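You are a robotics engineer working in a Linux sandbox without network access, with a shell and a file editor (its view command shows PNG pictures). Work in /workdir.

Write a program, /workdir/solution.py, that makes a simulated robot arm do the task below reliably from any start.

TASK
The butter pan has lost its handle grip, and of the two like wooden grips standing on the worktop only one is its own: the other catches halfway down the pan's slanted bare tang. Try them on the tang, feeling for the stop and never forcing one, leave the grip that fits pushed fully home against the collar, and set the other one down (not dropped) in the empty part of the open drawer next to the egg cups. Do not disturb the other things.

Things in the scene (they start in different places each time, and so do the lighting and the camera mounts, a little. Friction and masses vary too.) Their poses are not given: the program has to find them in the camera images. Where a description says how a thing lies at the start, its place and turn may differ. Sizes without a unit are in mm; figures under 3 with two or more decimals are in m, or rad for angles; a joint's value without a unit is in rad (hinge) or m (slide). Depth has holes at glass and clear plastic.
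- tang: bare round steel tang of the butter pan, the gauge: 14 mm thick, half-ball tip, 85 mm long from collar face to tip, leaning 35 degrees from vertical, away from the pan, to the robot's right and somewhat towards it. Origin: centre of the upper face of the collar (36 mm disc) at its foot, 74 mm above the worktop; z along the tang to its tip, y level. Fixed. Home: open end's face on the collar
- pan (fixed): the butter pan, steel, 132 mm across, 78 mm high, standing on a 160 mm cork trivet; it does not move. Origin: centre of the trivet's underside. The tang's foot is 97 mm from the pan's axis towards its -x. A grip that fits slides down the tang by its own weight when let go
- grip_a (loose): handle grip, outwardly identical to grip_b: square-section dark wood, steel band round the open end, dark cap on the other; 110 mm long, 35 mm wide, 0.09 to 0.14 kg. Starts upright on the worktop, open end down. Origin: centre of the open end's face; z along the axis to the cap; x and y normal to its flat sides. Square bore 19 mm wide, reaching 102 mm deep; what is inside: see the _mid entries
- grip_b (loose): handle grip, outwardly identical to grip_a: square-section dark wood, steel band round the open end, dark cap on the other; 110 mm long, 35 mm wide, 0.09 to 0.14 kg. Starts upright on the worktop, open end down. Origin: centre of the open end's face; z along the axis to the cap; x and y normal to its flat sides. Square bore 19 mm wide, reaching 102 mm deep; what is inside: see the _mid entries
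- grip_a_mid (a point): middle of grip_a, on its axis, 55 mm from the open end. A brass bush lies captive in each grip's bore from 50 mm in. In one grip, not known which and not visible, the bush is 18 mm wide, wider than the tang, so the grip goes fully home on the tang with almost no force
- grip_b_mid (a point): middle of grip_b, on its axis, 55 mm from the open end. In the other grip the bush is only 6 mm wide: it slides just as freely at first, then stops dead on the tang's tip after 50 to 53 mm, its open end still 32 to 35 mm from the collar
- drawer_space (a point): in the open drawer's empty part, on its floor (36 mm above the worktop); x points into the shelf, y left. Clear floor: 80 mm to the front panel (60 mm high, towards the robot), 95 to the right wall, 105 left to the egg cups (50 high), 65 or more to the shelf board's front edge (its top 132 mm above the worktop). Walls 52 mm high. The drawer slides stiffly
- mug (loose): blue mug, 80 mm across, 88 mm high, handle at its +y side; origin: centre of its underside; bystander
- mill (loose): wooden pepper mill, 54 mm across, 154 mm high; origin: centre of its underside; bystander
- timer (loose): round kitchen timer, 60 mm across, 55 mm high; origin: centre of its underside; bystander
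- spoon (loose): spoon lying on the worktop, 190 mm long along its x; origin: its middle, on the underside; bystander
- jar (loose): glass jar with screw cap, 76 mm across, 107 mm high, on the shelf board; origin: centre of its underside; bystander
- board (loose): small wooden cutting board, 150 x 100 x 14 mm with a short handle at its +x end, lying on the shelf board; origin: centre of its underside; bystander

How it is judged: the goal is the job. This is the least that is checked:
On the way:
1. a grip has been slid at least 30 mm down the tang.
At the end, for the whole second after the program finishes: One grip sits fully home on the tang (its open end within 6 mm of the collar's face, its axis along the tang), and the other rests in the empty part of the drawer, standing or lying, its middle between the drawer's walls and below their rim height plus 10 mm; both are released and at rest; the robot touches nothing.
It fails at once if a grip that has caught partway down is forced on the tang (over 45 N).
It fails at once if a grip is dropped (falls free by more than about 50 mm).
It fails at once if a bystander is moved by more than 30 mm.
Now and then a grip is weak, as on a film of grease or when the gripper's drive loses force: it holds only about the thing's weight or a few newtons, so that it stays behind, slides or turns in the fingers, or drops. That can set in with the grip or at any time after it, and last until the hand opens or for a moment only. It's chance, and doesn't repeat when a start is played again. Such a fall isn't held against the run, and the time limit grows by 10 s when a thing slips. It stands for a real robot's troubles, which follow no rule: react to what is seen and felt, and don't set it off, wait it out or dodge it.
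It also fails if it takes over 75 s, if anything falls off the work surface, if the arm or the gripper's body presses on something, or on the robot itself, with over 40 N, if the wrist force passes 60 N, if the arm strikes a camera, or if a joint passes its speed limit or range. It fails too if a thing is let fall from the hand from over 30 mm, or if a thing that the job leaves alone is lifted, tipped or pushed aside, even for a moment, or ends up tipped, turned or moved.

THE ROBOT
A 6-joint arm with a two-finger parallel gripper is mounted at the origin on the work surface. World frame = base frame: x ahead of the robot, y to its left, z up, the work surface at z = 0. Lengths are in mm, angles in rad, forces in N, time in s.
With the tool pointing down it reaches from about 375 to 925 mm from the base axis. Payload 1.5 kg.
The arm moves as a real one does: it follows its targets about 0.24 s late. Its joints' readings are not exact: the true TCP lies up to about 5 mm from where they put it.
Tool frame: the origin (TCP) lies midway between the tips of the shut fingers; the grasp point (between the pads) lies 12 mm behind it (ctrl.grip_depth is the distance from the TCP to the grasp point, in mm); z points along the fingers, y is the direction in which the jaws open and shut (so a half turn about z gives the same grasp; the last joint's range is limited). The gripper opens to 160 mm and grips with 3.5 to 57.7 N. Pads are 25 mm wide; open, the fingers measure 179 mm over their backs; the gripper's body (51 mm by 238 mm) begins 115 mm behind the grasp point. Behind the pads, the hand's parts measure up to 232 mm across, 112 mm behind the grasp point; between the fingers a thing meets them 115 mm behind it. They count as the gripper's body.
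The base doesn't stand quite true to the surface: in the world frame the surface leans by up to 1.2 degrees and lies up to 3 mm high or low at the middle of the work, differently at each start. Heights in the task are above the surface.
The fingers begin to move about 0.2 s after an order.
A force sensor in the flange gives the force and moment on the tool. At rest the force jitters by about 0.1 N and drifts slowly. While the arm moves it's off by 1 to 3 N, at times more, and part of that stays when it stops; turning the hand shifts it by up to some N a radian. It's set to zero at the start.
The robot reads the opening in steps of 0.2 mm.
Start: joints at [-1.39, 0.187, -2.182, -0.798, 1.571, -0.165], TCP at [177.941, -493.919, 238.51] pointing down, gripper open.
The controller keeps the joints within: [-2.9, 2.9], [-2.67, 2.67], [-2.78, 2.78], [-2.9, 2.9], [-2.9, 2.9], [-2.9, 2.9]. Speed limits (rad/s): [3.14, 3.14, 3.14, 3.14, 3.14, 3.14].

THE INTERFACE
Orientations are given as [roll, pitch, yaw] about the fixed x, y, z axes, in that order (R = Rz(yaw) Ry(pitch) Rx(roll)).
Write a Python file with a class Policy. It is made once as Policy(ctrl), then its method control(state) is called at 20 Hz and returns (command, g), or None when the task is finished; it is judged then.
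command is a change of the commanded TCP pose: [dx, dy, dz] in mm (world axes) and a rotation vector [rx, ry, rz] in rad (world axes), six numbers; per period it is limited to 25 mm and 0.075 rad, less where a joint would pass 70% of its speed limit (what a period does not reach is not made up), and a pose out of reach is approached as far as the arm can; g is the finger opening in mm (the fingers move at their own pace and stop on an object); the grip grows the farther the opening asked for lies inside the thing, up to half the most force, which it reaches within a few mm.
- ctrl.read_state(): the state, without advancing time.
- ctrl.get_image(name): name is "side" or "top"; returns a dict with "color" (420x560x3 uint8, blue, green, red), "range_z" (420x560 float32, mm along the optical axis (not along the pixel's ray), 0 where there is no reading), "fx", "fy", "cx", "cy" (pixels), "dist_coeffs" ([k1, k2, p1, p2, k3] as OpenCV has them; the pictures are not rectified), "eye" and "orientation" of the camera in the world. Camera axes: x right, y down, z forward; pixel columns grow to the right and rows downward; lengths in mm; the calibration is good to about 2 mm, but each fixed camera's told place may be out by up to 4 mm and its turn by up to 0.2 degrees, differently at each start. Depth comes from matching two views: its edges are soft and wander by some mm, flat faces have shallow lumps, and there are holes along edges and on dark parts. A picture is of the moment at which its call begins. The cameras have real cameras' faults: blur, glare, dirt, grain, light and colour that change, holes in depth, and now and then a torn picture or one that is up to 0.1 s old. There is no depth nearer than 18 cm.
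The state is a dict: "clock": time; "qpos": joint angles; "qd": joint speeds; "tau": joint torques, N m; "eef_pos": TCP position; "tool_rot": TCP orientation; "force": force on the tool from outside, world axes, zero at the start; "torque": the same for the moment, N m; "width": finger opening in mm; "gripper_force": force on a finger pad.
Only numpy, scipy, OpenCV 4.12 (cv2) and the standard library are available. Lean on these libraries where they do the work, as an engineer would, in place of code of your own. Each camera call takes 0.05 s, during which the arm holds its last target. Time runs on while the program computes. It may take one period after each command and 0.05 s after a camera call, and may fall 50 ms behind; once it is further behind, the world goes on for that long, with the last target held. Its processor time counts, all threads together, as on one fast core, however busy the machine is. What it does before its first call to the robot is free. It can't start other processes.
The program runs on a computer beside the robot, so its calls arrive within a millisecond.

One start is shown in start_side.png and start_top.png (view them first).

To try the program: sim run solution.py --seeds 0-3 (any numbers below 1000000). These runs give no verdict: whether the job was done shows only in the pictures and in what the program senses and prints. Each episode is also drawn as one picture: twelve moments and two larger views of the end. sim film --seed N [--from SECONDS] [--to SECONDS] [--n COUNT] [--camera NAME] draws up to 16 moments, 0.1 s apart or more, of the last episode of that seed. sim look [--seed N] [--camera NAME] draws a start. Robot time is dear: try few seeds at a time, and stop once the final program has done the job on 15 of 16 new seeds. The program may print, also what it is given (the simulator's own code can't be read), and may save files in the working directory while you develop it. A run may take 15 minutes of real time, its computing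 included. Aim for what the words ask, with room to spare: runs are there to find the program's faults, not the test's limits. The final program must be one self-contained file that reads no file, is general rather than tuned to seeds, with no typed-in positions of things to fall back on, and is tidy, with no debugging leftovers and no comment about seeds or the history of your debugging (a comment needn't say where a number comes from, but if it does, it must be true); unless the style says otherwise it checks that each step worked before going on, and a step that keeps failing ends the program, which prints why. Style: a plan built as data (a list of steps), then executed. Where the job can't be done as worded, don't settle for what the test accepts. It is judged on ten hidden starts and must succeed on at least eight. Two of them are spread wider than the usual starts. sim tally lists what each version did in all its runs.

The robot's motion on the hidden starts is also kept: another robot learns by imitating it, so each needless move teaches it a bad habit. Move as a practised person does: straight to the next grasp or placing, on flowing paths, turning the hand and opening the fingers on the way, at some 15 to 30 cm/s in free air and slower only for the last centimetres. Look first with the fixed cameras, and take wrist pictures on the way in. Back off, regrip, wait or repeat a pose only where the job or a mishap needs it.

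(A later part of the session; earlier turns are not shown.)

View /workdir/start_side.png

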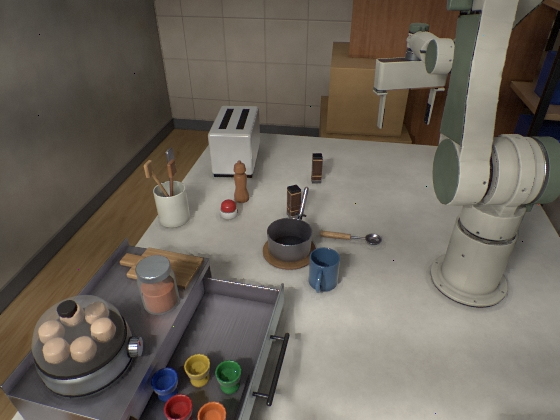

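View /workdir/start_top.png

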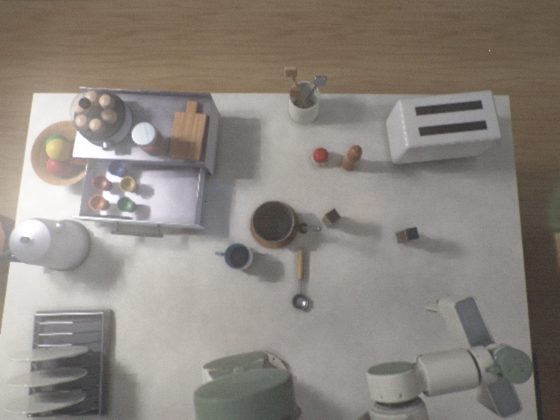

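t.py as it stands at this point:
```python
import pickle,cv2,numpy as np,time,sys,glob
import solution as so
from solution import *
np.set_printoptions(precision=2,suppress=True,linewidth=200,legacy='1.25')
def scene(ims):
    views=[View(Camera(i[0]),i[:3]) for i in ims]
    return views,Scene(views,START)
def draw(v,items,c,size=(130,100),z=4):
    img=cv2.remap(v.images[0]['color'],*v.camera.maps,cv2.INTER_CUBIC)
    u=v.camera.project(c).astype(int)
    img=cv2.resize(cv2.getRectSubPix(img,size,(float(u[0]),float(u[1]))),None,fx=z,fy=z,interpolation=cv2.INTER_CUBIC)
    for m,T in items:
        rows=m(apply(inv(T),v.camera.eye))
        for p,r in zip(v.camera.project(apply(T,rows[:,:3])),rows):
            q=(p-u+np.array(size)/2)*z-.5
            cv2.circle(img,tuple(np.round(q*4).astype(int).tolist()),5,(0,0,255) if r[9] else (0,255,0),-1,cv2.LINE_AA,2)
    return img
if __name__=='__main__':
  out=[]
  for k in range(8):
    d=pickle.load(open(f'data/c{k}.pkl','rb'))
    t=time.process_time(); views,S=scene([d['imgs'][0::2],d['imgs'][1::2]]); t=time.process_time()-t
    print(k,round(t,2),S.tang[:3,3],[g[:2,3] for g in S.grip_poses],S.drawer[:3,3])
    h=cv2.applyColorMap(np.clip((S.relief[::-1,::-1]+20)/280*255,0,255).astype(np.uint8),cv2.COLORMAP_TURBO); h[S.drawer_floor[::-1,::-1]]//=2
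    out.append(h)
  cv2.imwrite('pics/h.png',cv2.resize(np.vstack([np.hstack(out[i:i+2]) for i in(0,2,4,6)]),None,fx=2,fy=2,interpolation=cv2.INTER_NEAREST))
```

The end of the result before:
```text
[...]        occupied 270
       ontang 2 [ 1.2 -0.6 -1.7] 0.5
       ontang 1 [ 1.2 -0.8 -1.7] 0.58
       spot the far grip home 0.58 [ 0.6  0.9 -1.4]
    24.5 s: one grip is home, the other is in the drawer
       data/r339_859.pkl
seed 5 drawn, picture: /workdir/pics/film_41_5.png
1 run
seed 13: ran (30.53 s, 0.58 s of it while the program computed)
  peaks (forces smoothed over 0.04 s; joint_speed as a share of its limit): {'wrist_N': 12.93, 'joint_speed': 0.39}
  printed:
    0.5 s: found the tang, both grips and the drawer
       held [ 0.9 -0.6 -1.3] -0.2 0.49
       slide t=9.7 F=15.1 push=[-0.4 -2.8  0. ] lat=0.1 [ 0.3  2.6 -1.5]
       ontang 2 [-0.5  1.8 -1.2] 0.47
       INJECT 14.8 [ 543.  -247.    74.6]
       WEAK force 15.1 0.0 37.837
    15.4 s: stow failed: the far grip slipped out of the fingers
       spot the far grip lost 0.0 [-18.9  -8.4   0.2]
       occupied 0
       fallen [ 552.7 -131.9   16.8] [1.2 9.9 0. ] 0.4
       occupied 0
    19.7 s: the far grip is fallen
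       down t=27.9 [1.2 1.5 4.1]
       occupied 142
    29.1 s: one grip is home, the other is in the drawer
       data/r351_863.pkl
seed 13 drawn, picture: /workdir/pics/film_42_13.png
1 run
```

```bash
cd /workdir; grep -E "^(def|class) |^    def " solution.py | sort | uniq -d; md5sum solution.py; sim run solution.py --seeds 100-107 | tee f1.txt
```

```text
f57d93413bef2cc57755804c32a67a89  solution.py
seed 100: ran (19.72 s, 0.28 s of it while the program computed)
  peaks (forces smoothed over 0.04 s; joint_speed as a share of its limit): {'wrist_N': 7.24, 'joint_speed': 0.45}
  printed:
    0.6 s: found the tang, both grips and the drawer
    18.3 s: one grip is home, the other is in the drawer
seed 101: ran (26.44 s, 0.24 s of it while the program computed)
  peaks (forces smoothed over 0.04 s; joint_speed as a share of its limit): {'wrist_N': 8.01, 'joint_speed': 0.29}
  printed:
    0.6 s: found the tang, both grips and the drawer
    8.5 s: the near grip catches 31 mm from the collar
    25.0 s: one grip is home, the other is in the drawer
seed 102: ran (26.26 s, 0.26 s of it while the program computed)
  peaks (forces smoothed over 0.04 s; joint_speed as a share of its limit): {'wrist_N': 13.33, 'joint_speed': 0.49}
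  printed:
    0.5 s: found the tang, both grips and the drawer
    8.1 s: the near grip catches 31 mm from the collar
    24.8 s: one grip is home, the other is in the drawer
seed 103: ran (19.79 s, 0.24 s of it while the program computed)
  peaks (forces smoothed over 0.04 s; joint_speed as a share of its limit): {'wrist_N': 23.93, 'joint_speed': 0.41}
  printed:
    0.6 s: found the tang, both grips and the drawer
    18.4 s: one grip is home, the other is in the drawer
seed 104: ran (25.88 s, 0.28 s of it while the program computed)
  peaks (forces smoothed over 0.04 s; joint_speed as a share of its limit): {'wrist_N': 15.48, 'joint_speed': 0.37}
  printed:
    0.6 s: found the tang, both grips and the drawer
    8.1 s: the near grip catches 31 mm from the collar
    24.5 s: one grip is home, the other is in the drawer
seed 105: ran (26.92 s, 0.17 s of it while the program computed)
  peaks (forces smoothed over 0.04 s; joint_speed as a share of its limit): {'wrist_N': 10.3, 'joint_speed': 0.32}
  printed:
    0.5 s: found the tang, both grips and the drawer
    8.6 s: the near grip catches 31 mm from the collar
    25.5 s: one grip is home, the other is in the drawer
seed 106: ran (21.49 s, 0.29 s of it while the program computed)
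  peaks (forces smoothed over 0.04 s; joint_speed as a share of its limit): {'wrist_N': 14.98, 'joint_speed': 0.35}
  printed:
    0.6 s: found the tang, both grips and the drawer
    20.1 s: one grip is home, the other is in the drawer
seed 107: ran (20.97 s, 0.22 s of it while the program computed)
  peaks (forces smoothed over 0.04 s; joint_speed as a share of its limit): {'wrist_N': 11.7, 'joint_speed': 0.37}
  printed:
    0.6 s: found the tang, both grips and the drawer
    19.6 s: one grip is home, the other is in the drawer
seed 100 drawn, picture: /workdir/pics/film_50_100.png
seed 101 drawn, picture: /workdir/pics/film_50_101.png
seed 102 drawn, picture: /workdir/pics/film_50_102.png
seed 103 drawn, picture: /workdir/pics/film_50_103.png
seed 104 drawn, picture: /workdir/pics/film_50_104.png
seed 105 drawn, picture: /workdir/pics/film_50_105.png
seed 106 drawn, picture: /workdir/pics/film_50_106.png
seed 107 drawn, picture: /workdir/pics/film_50_107.png
8 run
```

```bash
cd /workdir; sim run solution.py --seeds 108-115 | tee f2.txt; cat > mon.py <<'E'
import cv2,glob,numpy as np,sys
for n,r in (('a',range(100,108)),('b',range(108,116))):
    t=[]
    for k in r:
        im=cv2.imread(sorted(glob.glob(f'pics/film_*_{k}.png'))[-1])
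        c=np.hstack([im[760:1010,60:440],im[830:1080,660:1040]]); cv2.putText(c,str(k),(5,20),0,.7,(0,255,255),2); t.append(c)
    cv2.imwrite(f'pics/end{n}.png',cv2.resize(np.vstack([np.hstack(t[i:i+2]) for i in range(0,8,2)]),None,fx=1.25,fy=1.25,interpolation=cv2.INTER_CUBIC))
E
python3 mon.py; sim tally
```

View /workdir/pics/enda.png

View /workdir/pics/endb.png

```text
seed 108: ran (20.27 s, 0.32 s of it while the program computed)
  peaks (forces smoothed over 0.04 s; joint_speed as a share of its limit): {'wrist_N': 12.31, 'joint_speed': 0.28}
  printed:
    0.7 s: found the tang, both grips and the drawer
    18.9 s: one grip is home, the other is in the drawer
seed 109: ran (29.52 s, 0.33 s of it while the program computed)
  peaks (forces smoothed over 0.04 s; joint_speed as a share of its limit): {'wrist_N': 9.87, 'joint_speed': 0.56}
  printed:
    0.7 s: found the tang, both grips and the drawer
    4.0 s: offer failed: the near grip slipped out of the fingers
    4.7 s: the near grip is standing
    11.1 s: the near grip catches 31 mm from the collar
    28.1 s: one grip is home, the other is in the drawer
seed 110: ran (33.82 s, 0.38 s of it while the program computed)
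  peaks (forces smoothed over 0.04 s; joint_speed as a share of its limit): {'wrist_N': 26.05, 'joint_speed': 0.31}
  printed:
    0.7 s: found the tang, both grips and the drawer
    4.8 s: offer failed: the near grip slipped out of the fingers
    5.4 s: the near grip is standing
    7.8 s: offer failed: the near grip slipped out of the fingers
    8.4 s: the near grip is standing
    15.0 s: the near grip catches 31 mm from the collar
    32.4 s: one grip is home, the other is in the drawer
seed 111: ran (21.07 s, 0.42 s of it while the program computed)
  peaks (forces smoothed over 0.04 s; joint_speed as a share of its limit): {'wrist_N': 13.01, 'joint_speed': 0.33}
  printed:
    0.8 s: found the tang, both grips and the drawer
    19.7 s: one grip is home, the other is in the drawer
seed 112: ran (20.25 s, 0.25 s of it while the program computed)
  peaks (forces smoothed over 0.04 s; joint_speed as a share of its limit): {'wrist_N': 12.0, 'joint_speed': 0.4}
  printed:
    0.6 s: found the tang, both grips and the drawer
    18.9 s: one grip is home, the other is in the drawer
seed 113: ran (26.11 s, 0.31 s of it while the program computed)
  peaks (forces smoothed over 0.04 s; joint_speed as a share of its limit): {'wrist_N': 11.38, 'joint_speed': 0.49}
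  printed:
    0.7 s: found the tang, both grips and the drawer
    7.9 s: the near grip catches 30 mm from the collar
    24.7 s: one grip is home, the other is in the drawer
seed 114: ran (21.03 s, 0.38 s of it while the program computed)
  peaks (forces smoothed over 0.04 s; joint_speed as a share of its limit): {'wrist_N': 6.53, 'joint_speed': 0.34}
  printed:
    0.7 s: found the tang, both grips and the drawer
    19.6 s: one grip is home, the other is in the drawer
seed 115: ran (21.65 s, 0.35 s of it while the program computed)
  peaks (forces smoothed over 0.04 s; joint_speed as a share of its limit): {'wrist_N': 18.29, 'joint_speed': 0.39}
  printed:
    0.7 s: found the tang, both grips and the drawer
    20.2 s: one grip is home, the other is in the drawer
seed 108 drawn, picture: /workdir/pics/film_58_108.png
seed 109 drawn, picture: /workdir/pics/film_58_109.png
seed 110 drawn, picture: /workdir/pics/film_58_110.png
seed 111 drawn, picture: /workdir/pics/film_58_111.png
seed 112 drawn, picture: /workdir/pics/film_58_112.png
seed 113 drawn, picture: /workdir/pics/film_58_113.png
seed 114 drawn, picture: /workdir/pics/film_58_114.png
seed 115 drawn, picture: /workdir/pics/film_58_115.png
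8 run
versions 1-9: 28 runs
version 10, dev.py: 1 runs, on seeds 2; peak wrist force 10 N, highest fall 63 mm, largest shift of a thing to be left alone 448 mm
version 11, dev.py: 1 runs, on seeds 12; peak wrist force 63 N, highest fall 1 mm, largest shift of a thing to be left alone 247 mm
version 12, dev.py: 1 runs, on seeds 12; peak wrist force 14 N, highest fall 16 mm, largest shift of a thing to be left alone 555 mm
version 13, dev.py: 1 runs, on seeds 6; peak wrist force 12 N, highest fall 110 mm, largest shift of a thing to be left alone 623 mm
version 14, dev.py: 1 runs, on seeds 9; peak wrist force 11 N, highest fall 1 mm, largest shift of a thing to be left alone 519 mm
version 15, dev.py: 4 runs, on seeds 13-16; peak wrist force 15 N, highest fall 1 mm, largest shift of a thing to be left alone 723 mm
version 16, dev.py: 1 runs, on seeds 9; peak wrist force 6 N, highest fall 1 mm, largest shift of a thing to be left alone 518 mm
version 17, dev.py: 1 runs, on seeds 5; peak wrist force 16 N, highest fall 1 mm, largest shift of a thing to be left alone 411 mm
version 18, dev.py: 1 runs, on seeds 9; peak wrist force 13 N, highest fall 1 mm, largest shift of a thing to be left alone 525 mm
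version 19, dev.py: 1 runs, on seeds 5; peak wrist force 10 N, highest fall 68 mm, largest shift of a thing to be left alone 488 mm
version 20, dev.py: 1 runs, on seeds 13; peak wrist force 13 N, highest fall 57 mm, largest shift of a thing to be left alone 726 mm
version 21, solution.py as it stands: 16 runs, on seeds 100-115; peak wrist force 26 N, highest fall 1 mm, largest shift of a thing to be left alone 776 mm
```

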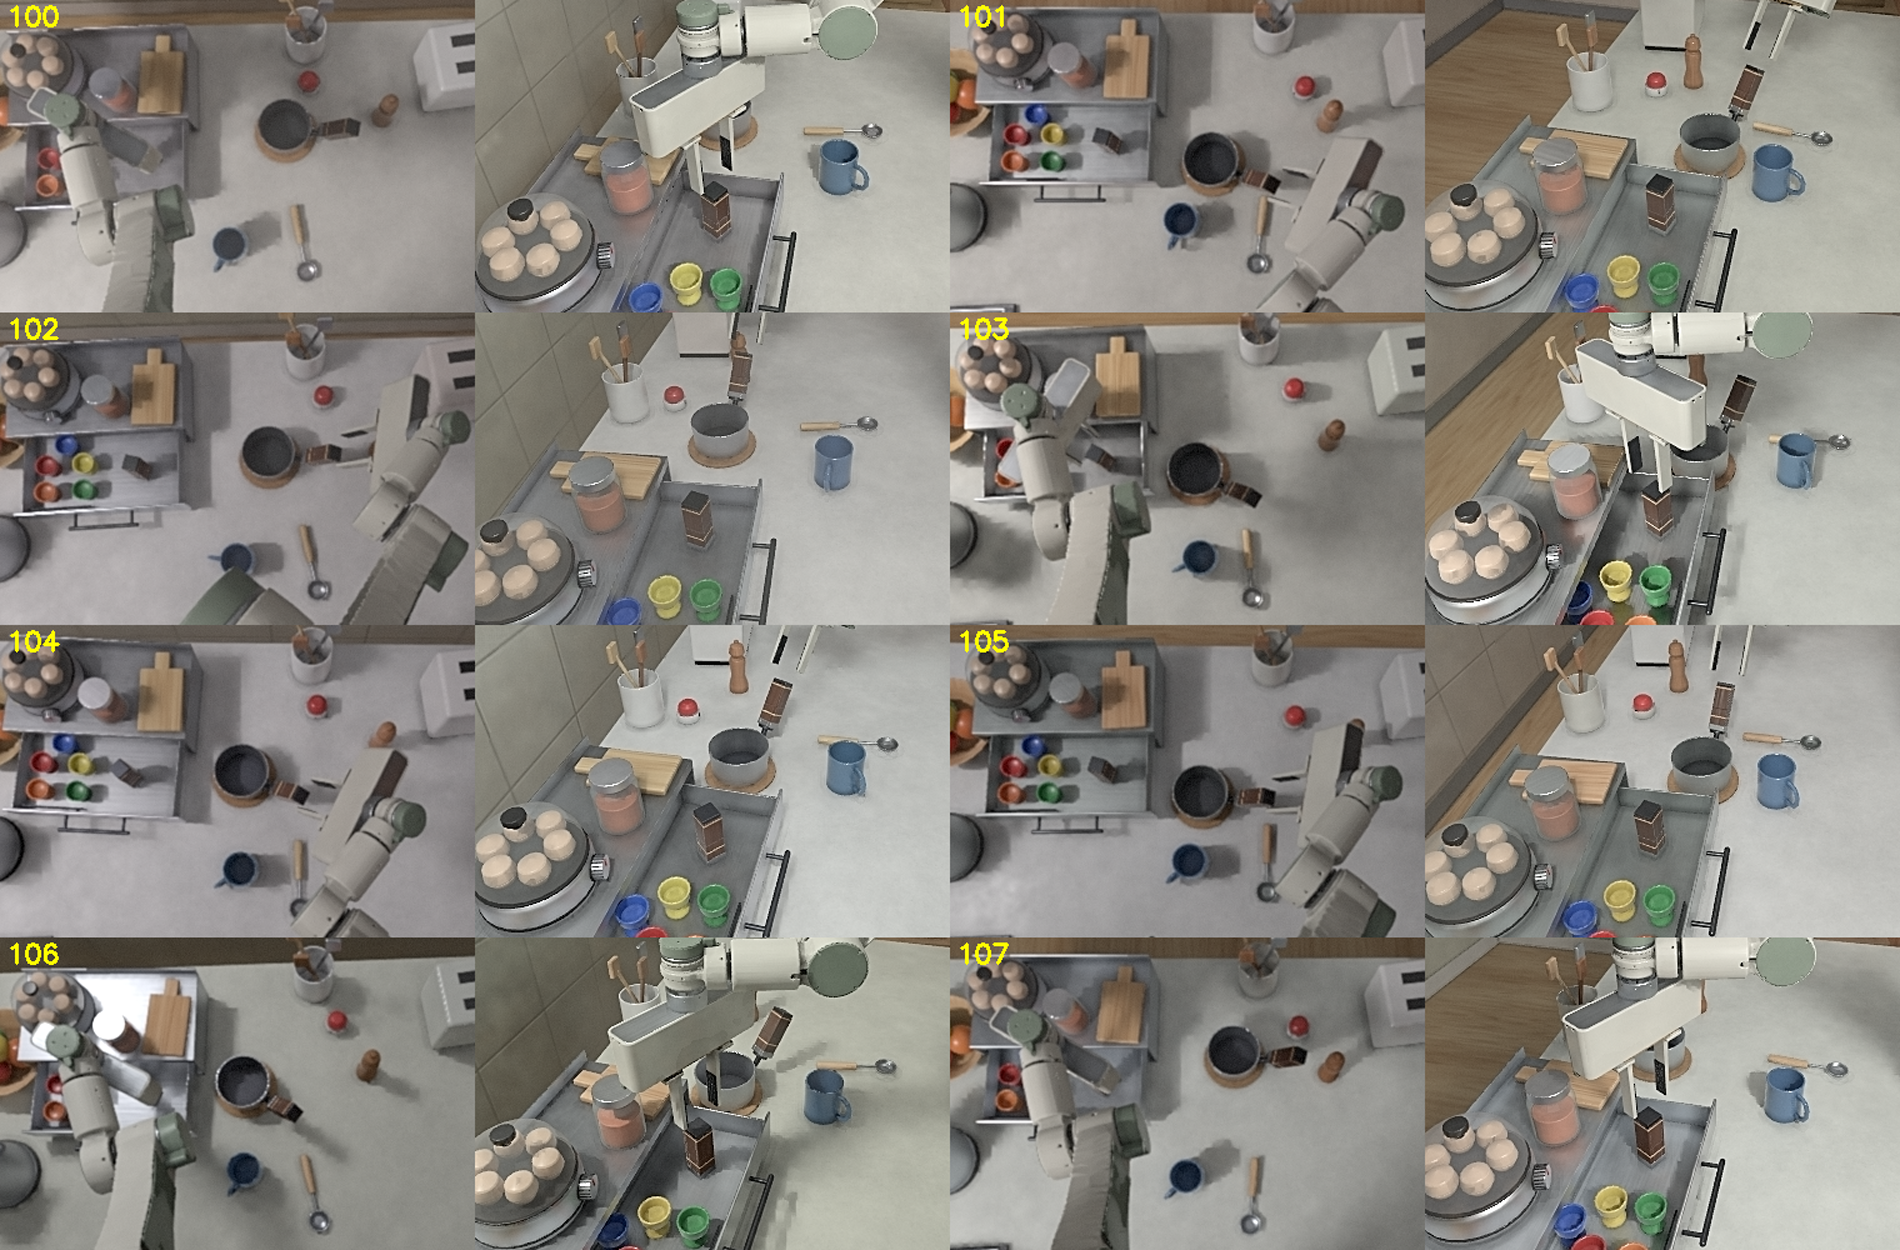

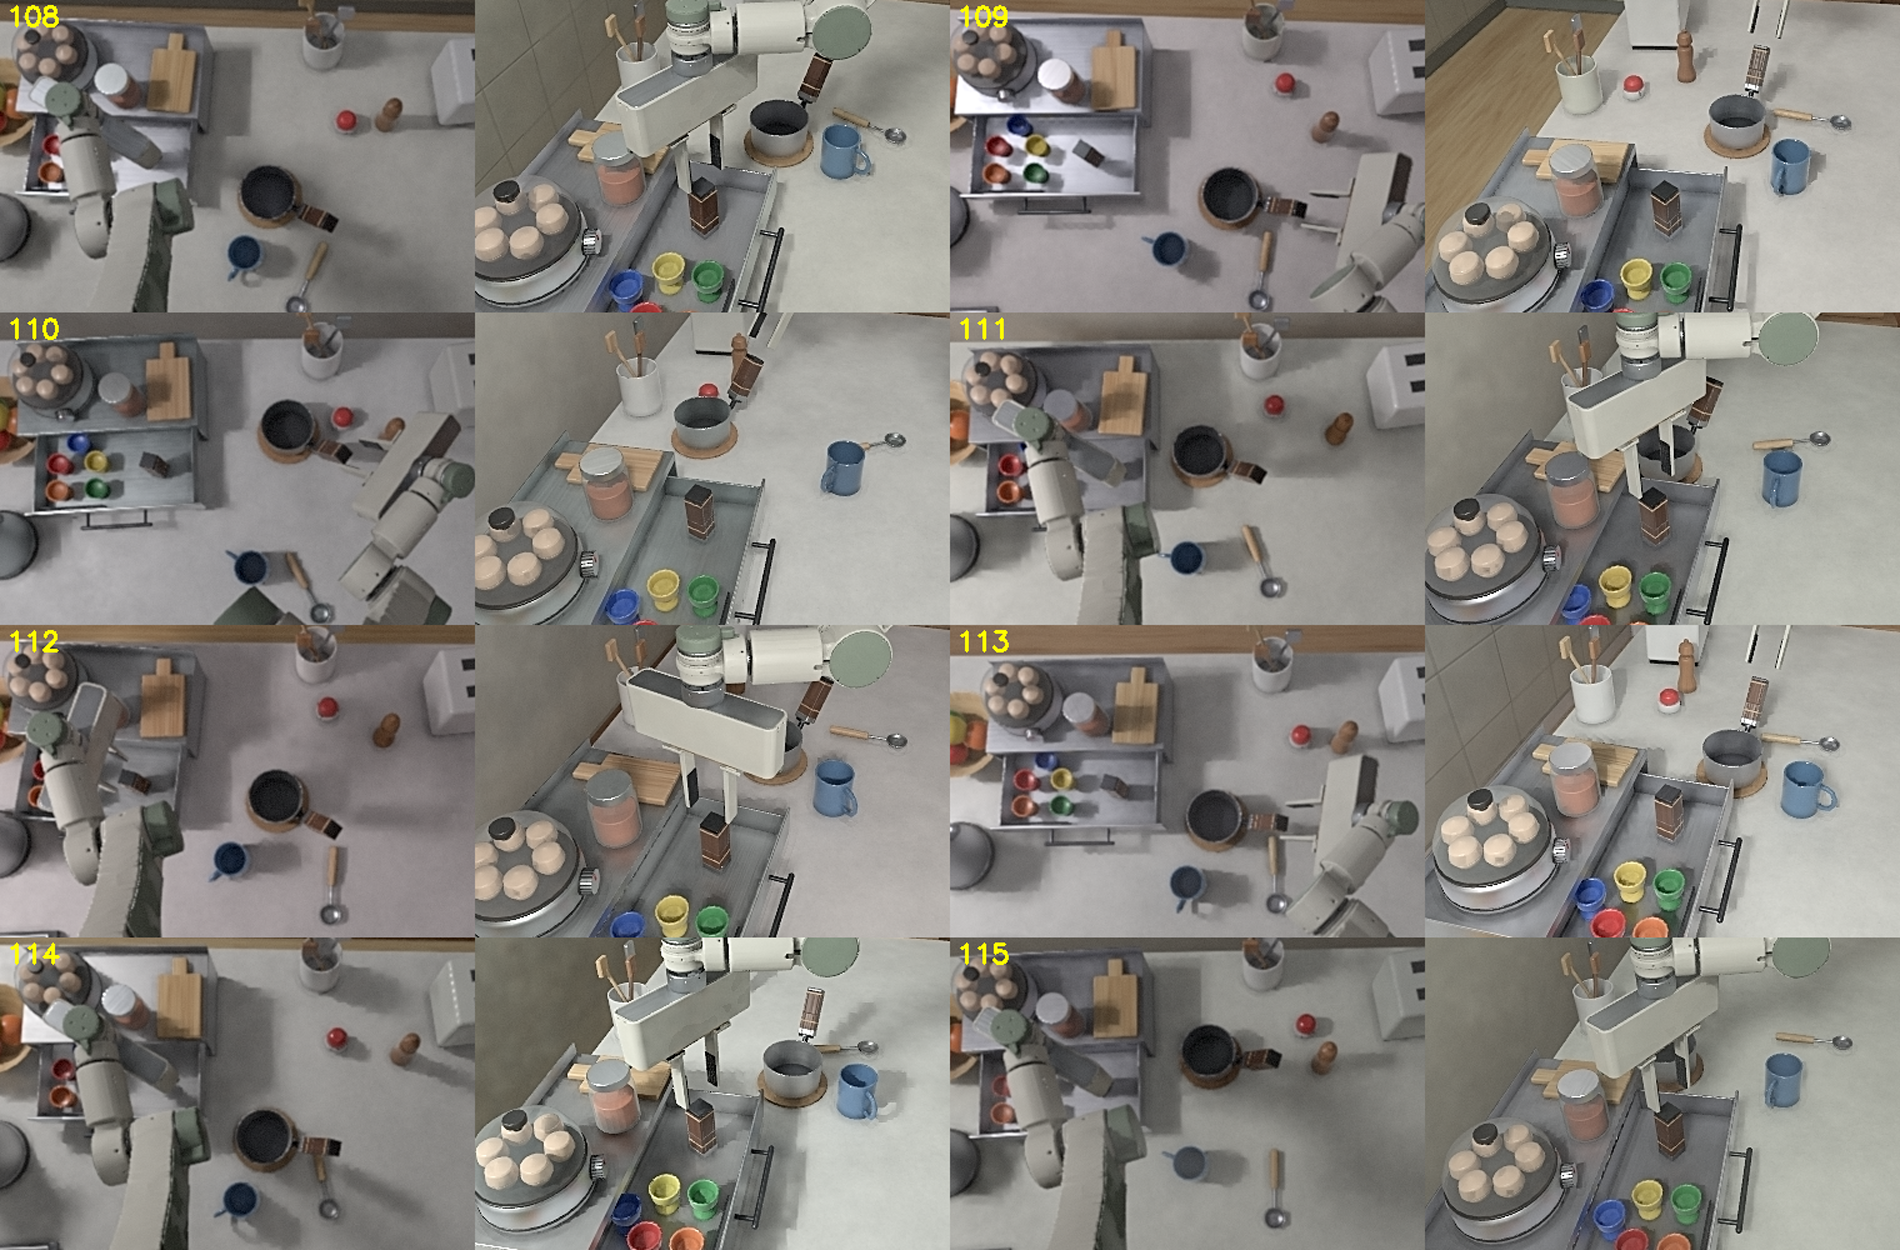

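```bash
cd /workdir; cat > sh.py <<'E'
from t import *
for n,f in (('seed 2 (tally 448)','r347_867'),('seed 12 (555)','r328_886'),('seed 6 (623)','r367_857'),('seed 9 (518-525)','r379_883'),('seed 13 (723-726)','r351_863')):
    v,S=scene(pickle.load(open(f'data/{f}.pkl','rb'))['pics'][0][1]); print(n,[round(norm(g[:3,3]-S.drawer[:3,3])) for g in S.grip_poses])
E
python3 sh.py; for k in $(seq 100 115); do sim film --seed $k --n 2 --camera side; done | tee films.txt | tail -2; python3 -c "
import cv2;print(cv2.imread(open('films.txt').read().split()[-1]).shape)"
```

```text
seed 2 (tally 448) [443, 714]
seed 12 (555) [430, 551]
seed 6 (623) [645, 622]
seed 9 (518-525) [518, 605]
seed 13 (723-726) [639, 724]
picture: /workdir/pics/part_18_114.png
picture: /workdir/pics/part_19_115.png
(450, 1200, 3)
```

```bash
cd /workdir; cat > df.py <<'E'
import cv2,numpy as np
t=[]
for f in [l.split()[-1] for l in open('films.txt')]:
    im=cv2.imread(f); a,b=(cv2.cvtColor(x,cv2.COLOR_BGR2GRAY) for x in (im[:,:600],im[:,600:]))
    t.append(np.dstack([b,b,a])[140:450,0:450])
cv2.imwrite('pics/diff.png',np.vstack([np.hstack(t[i:i+4]) for i in range(0,16,4)]))
E
python3 df.py; md5sum solution.py; grep -nE "seed|pickle|open\(" solution.py
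```

View /workdir/pics/diff.png

```text
f57d93413bef2cc57755804c32a67a89  solution.py
```

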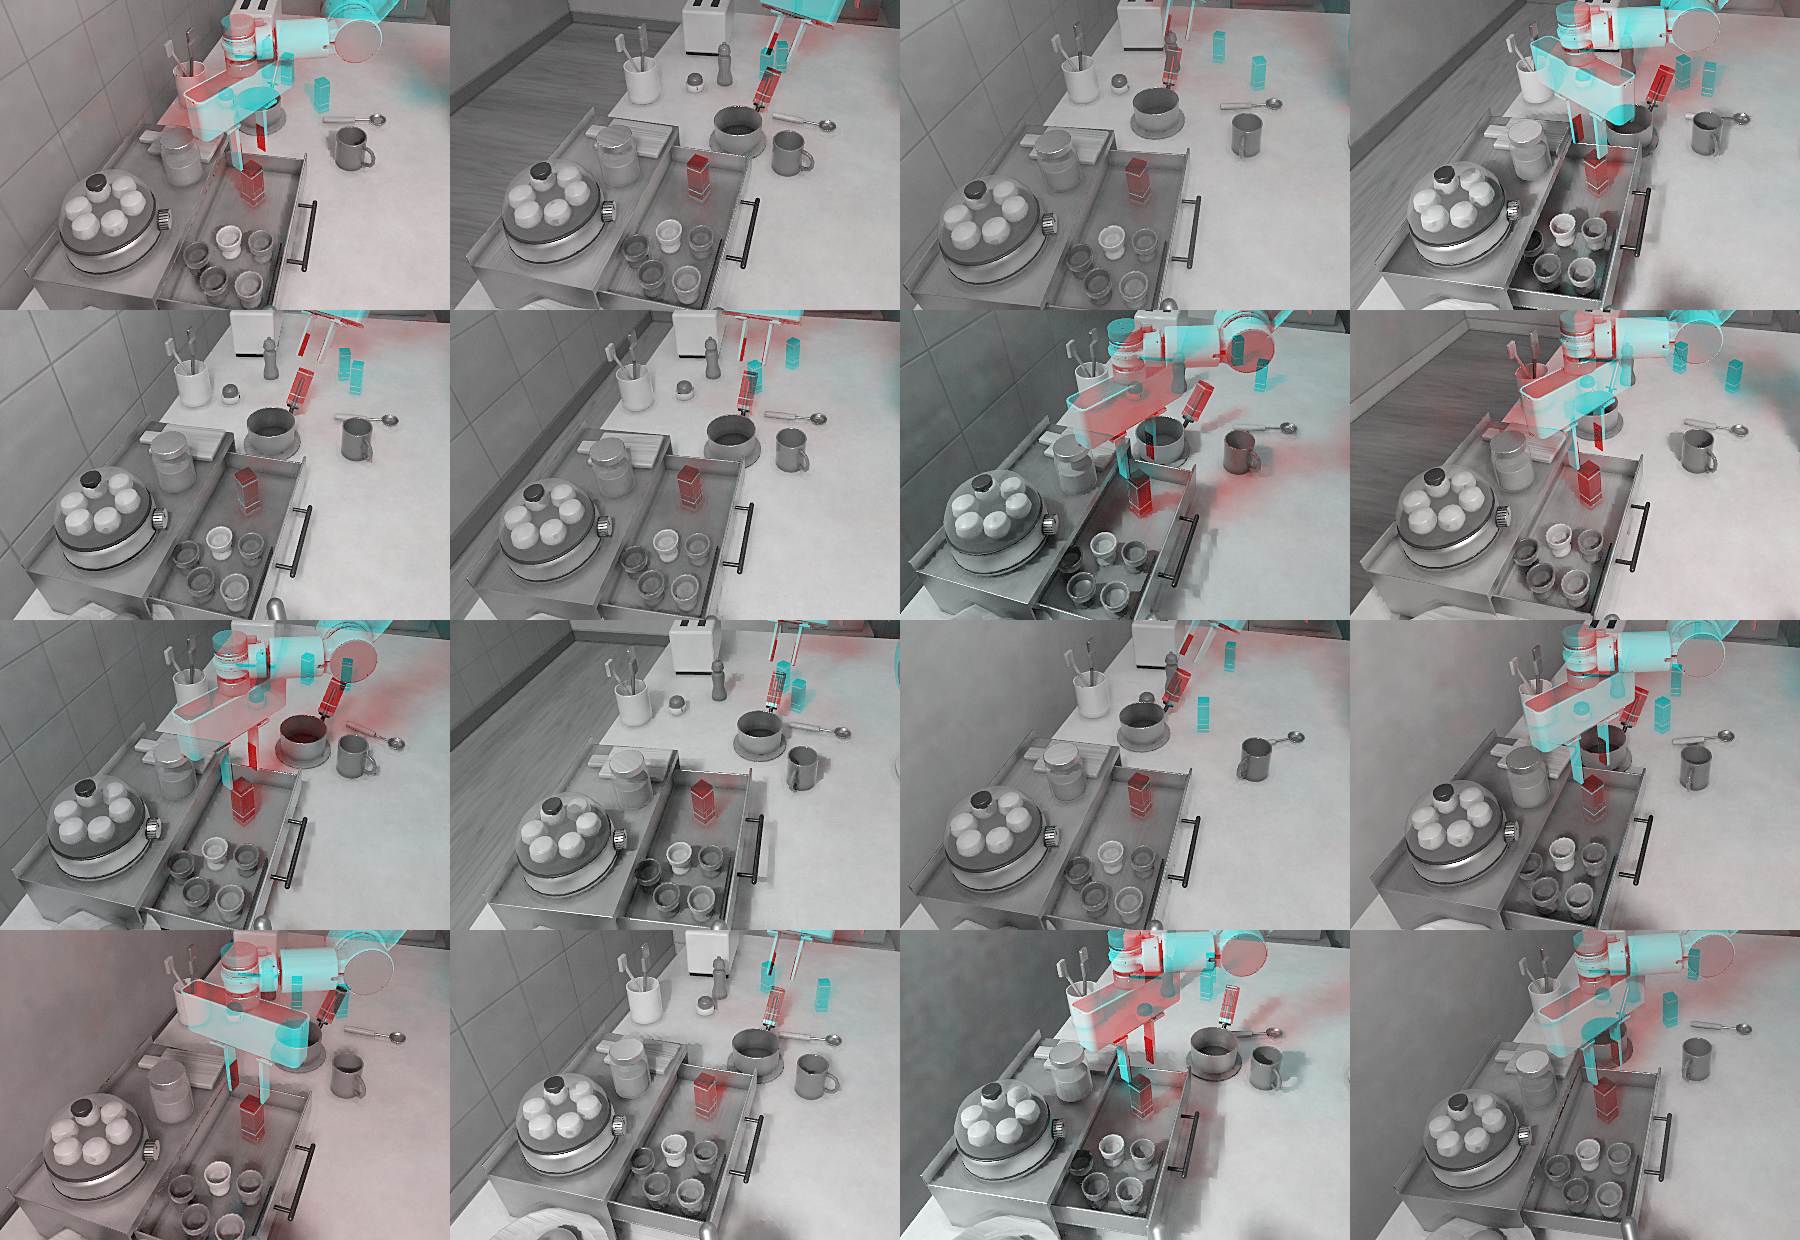

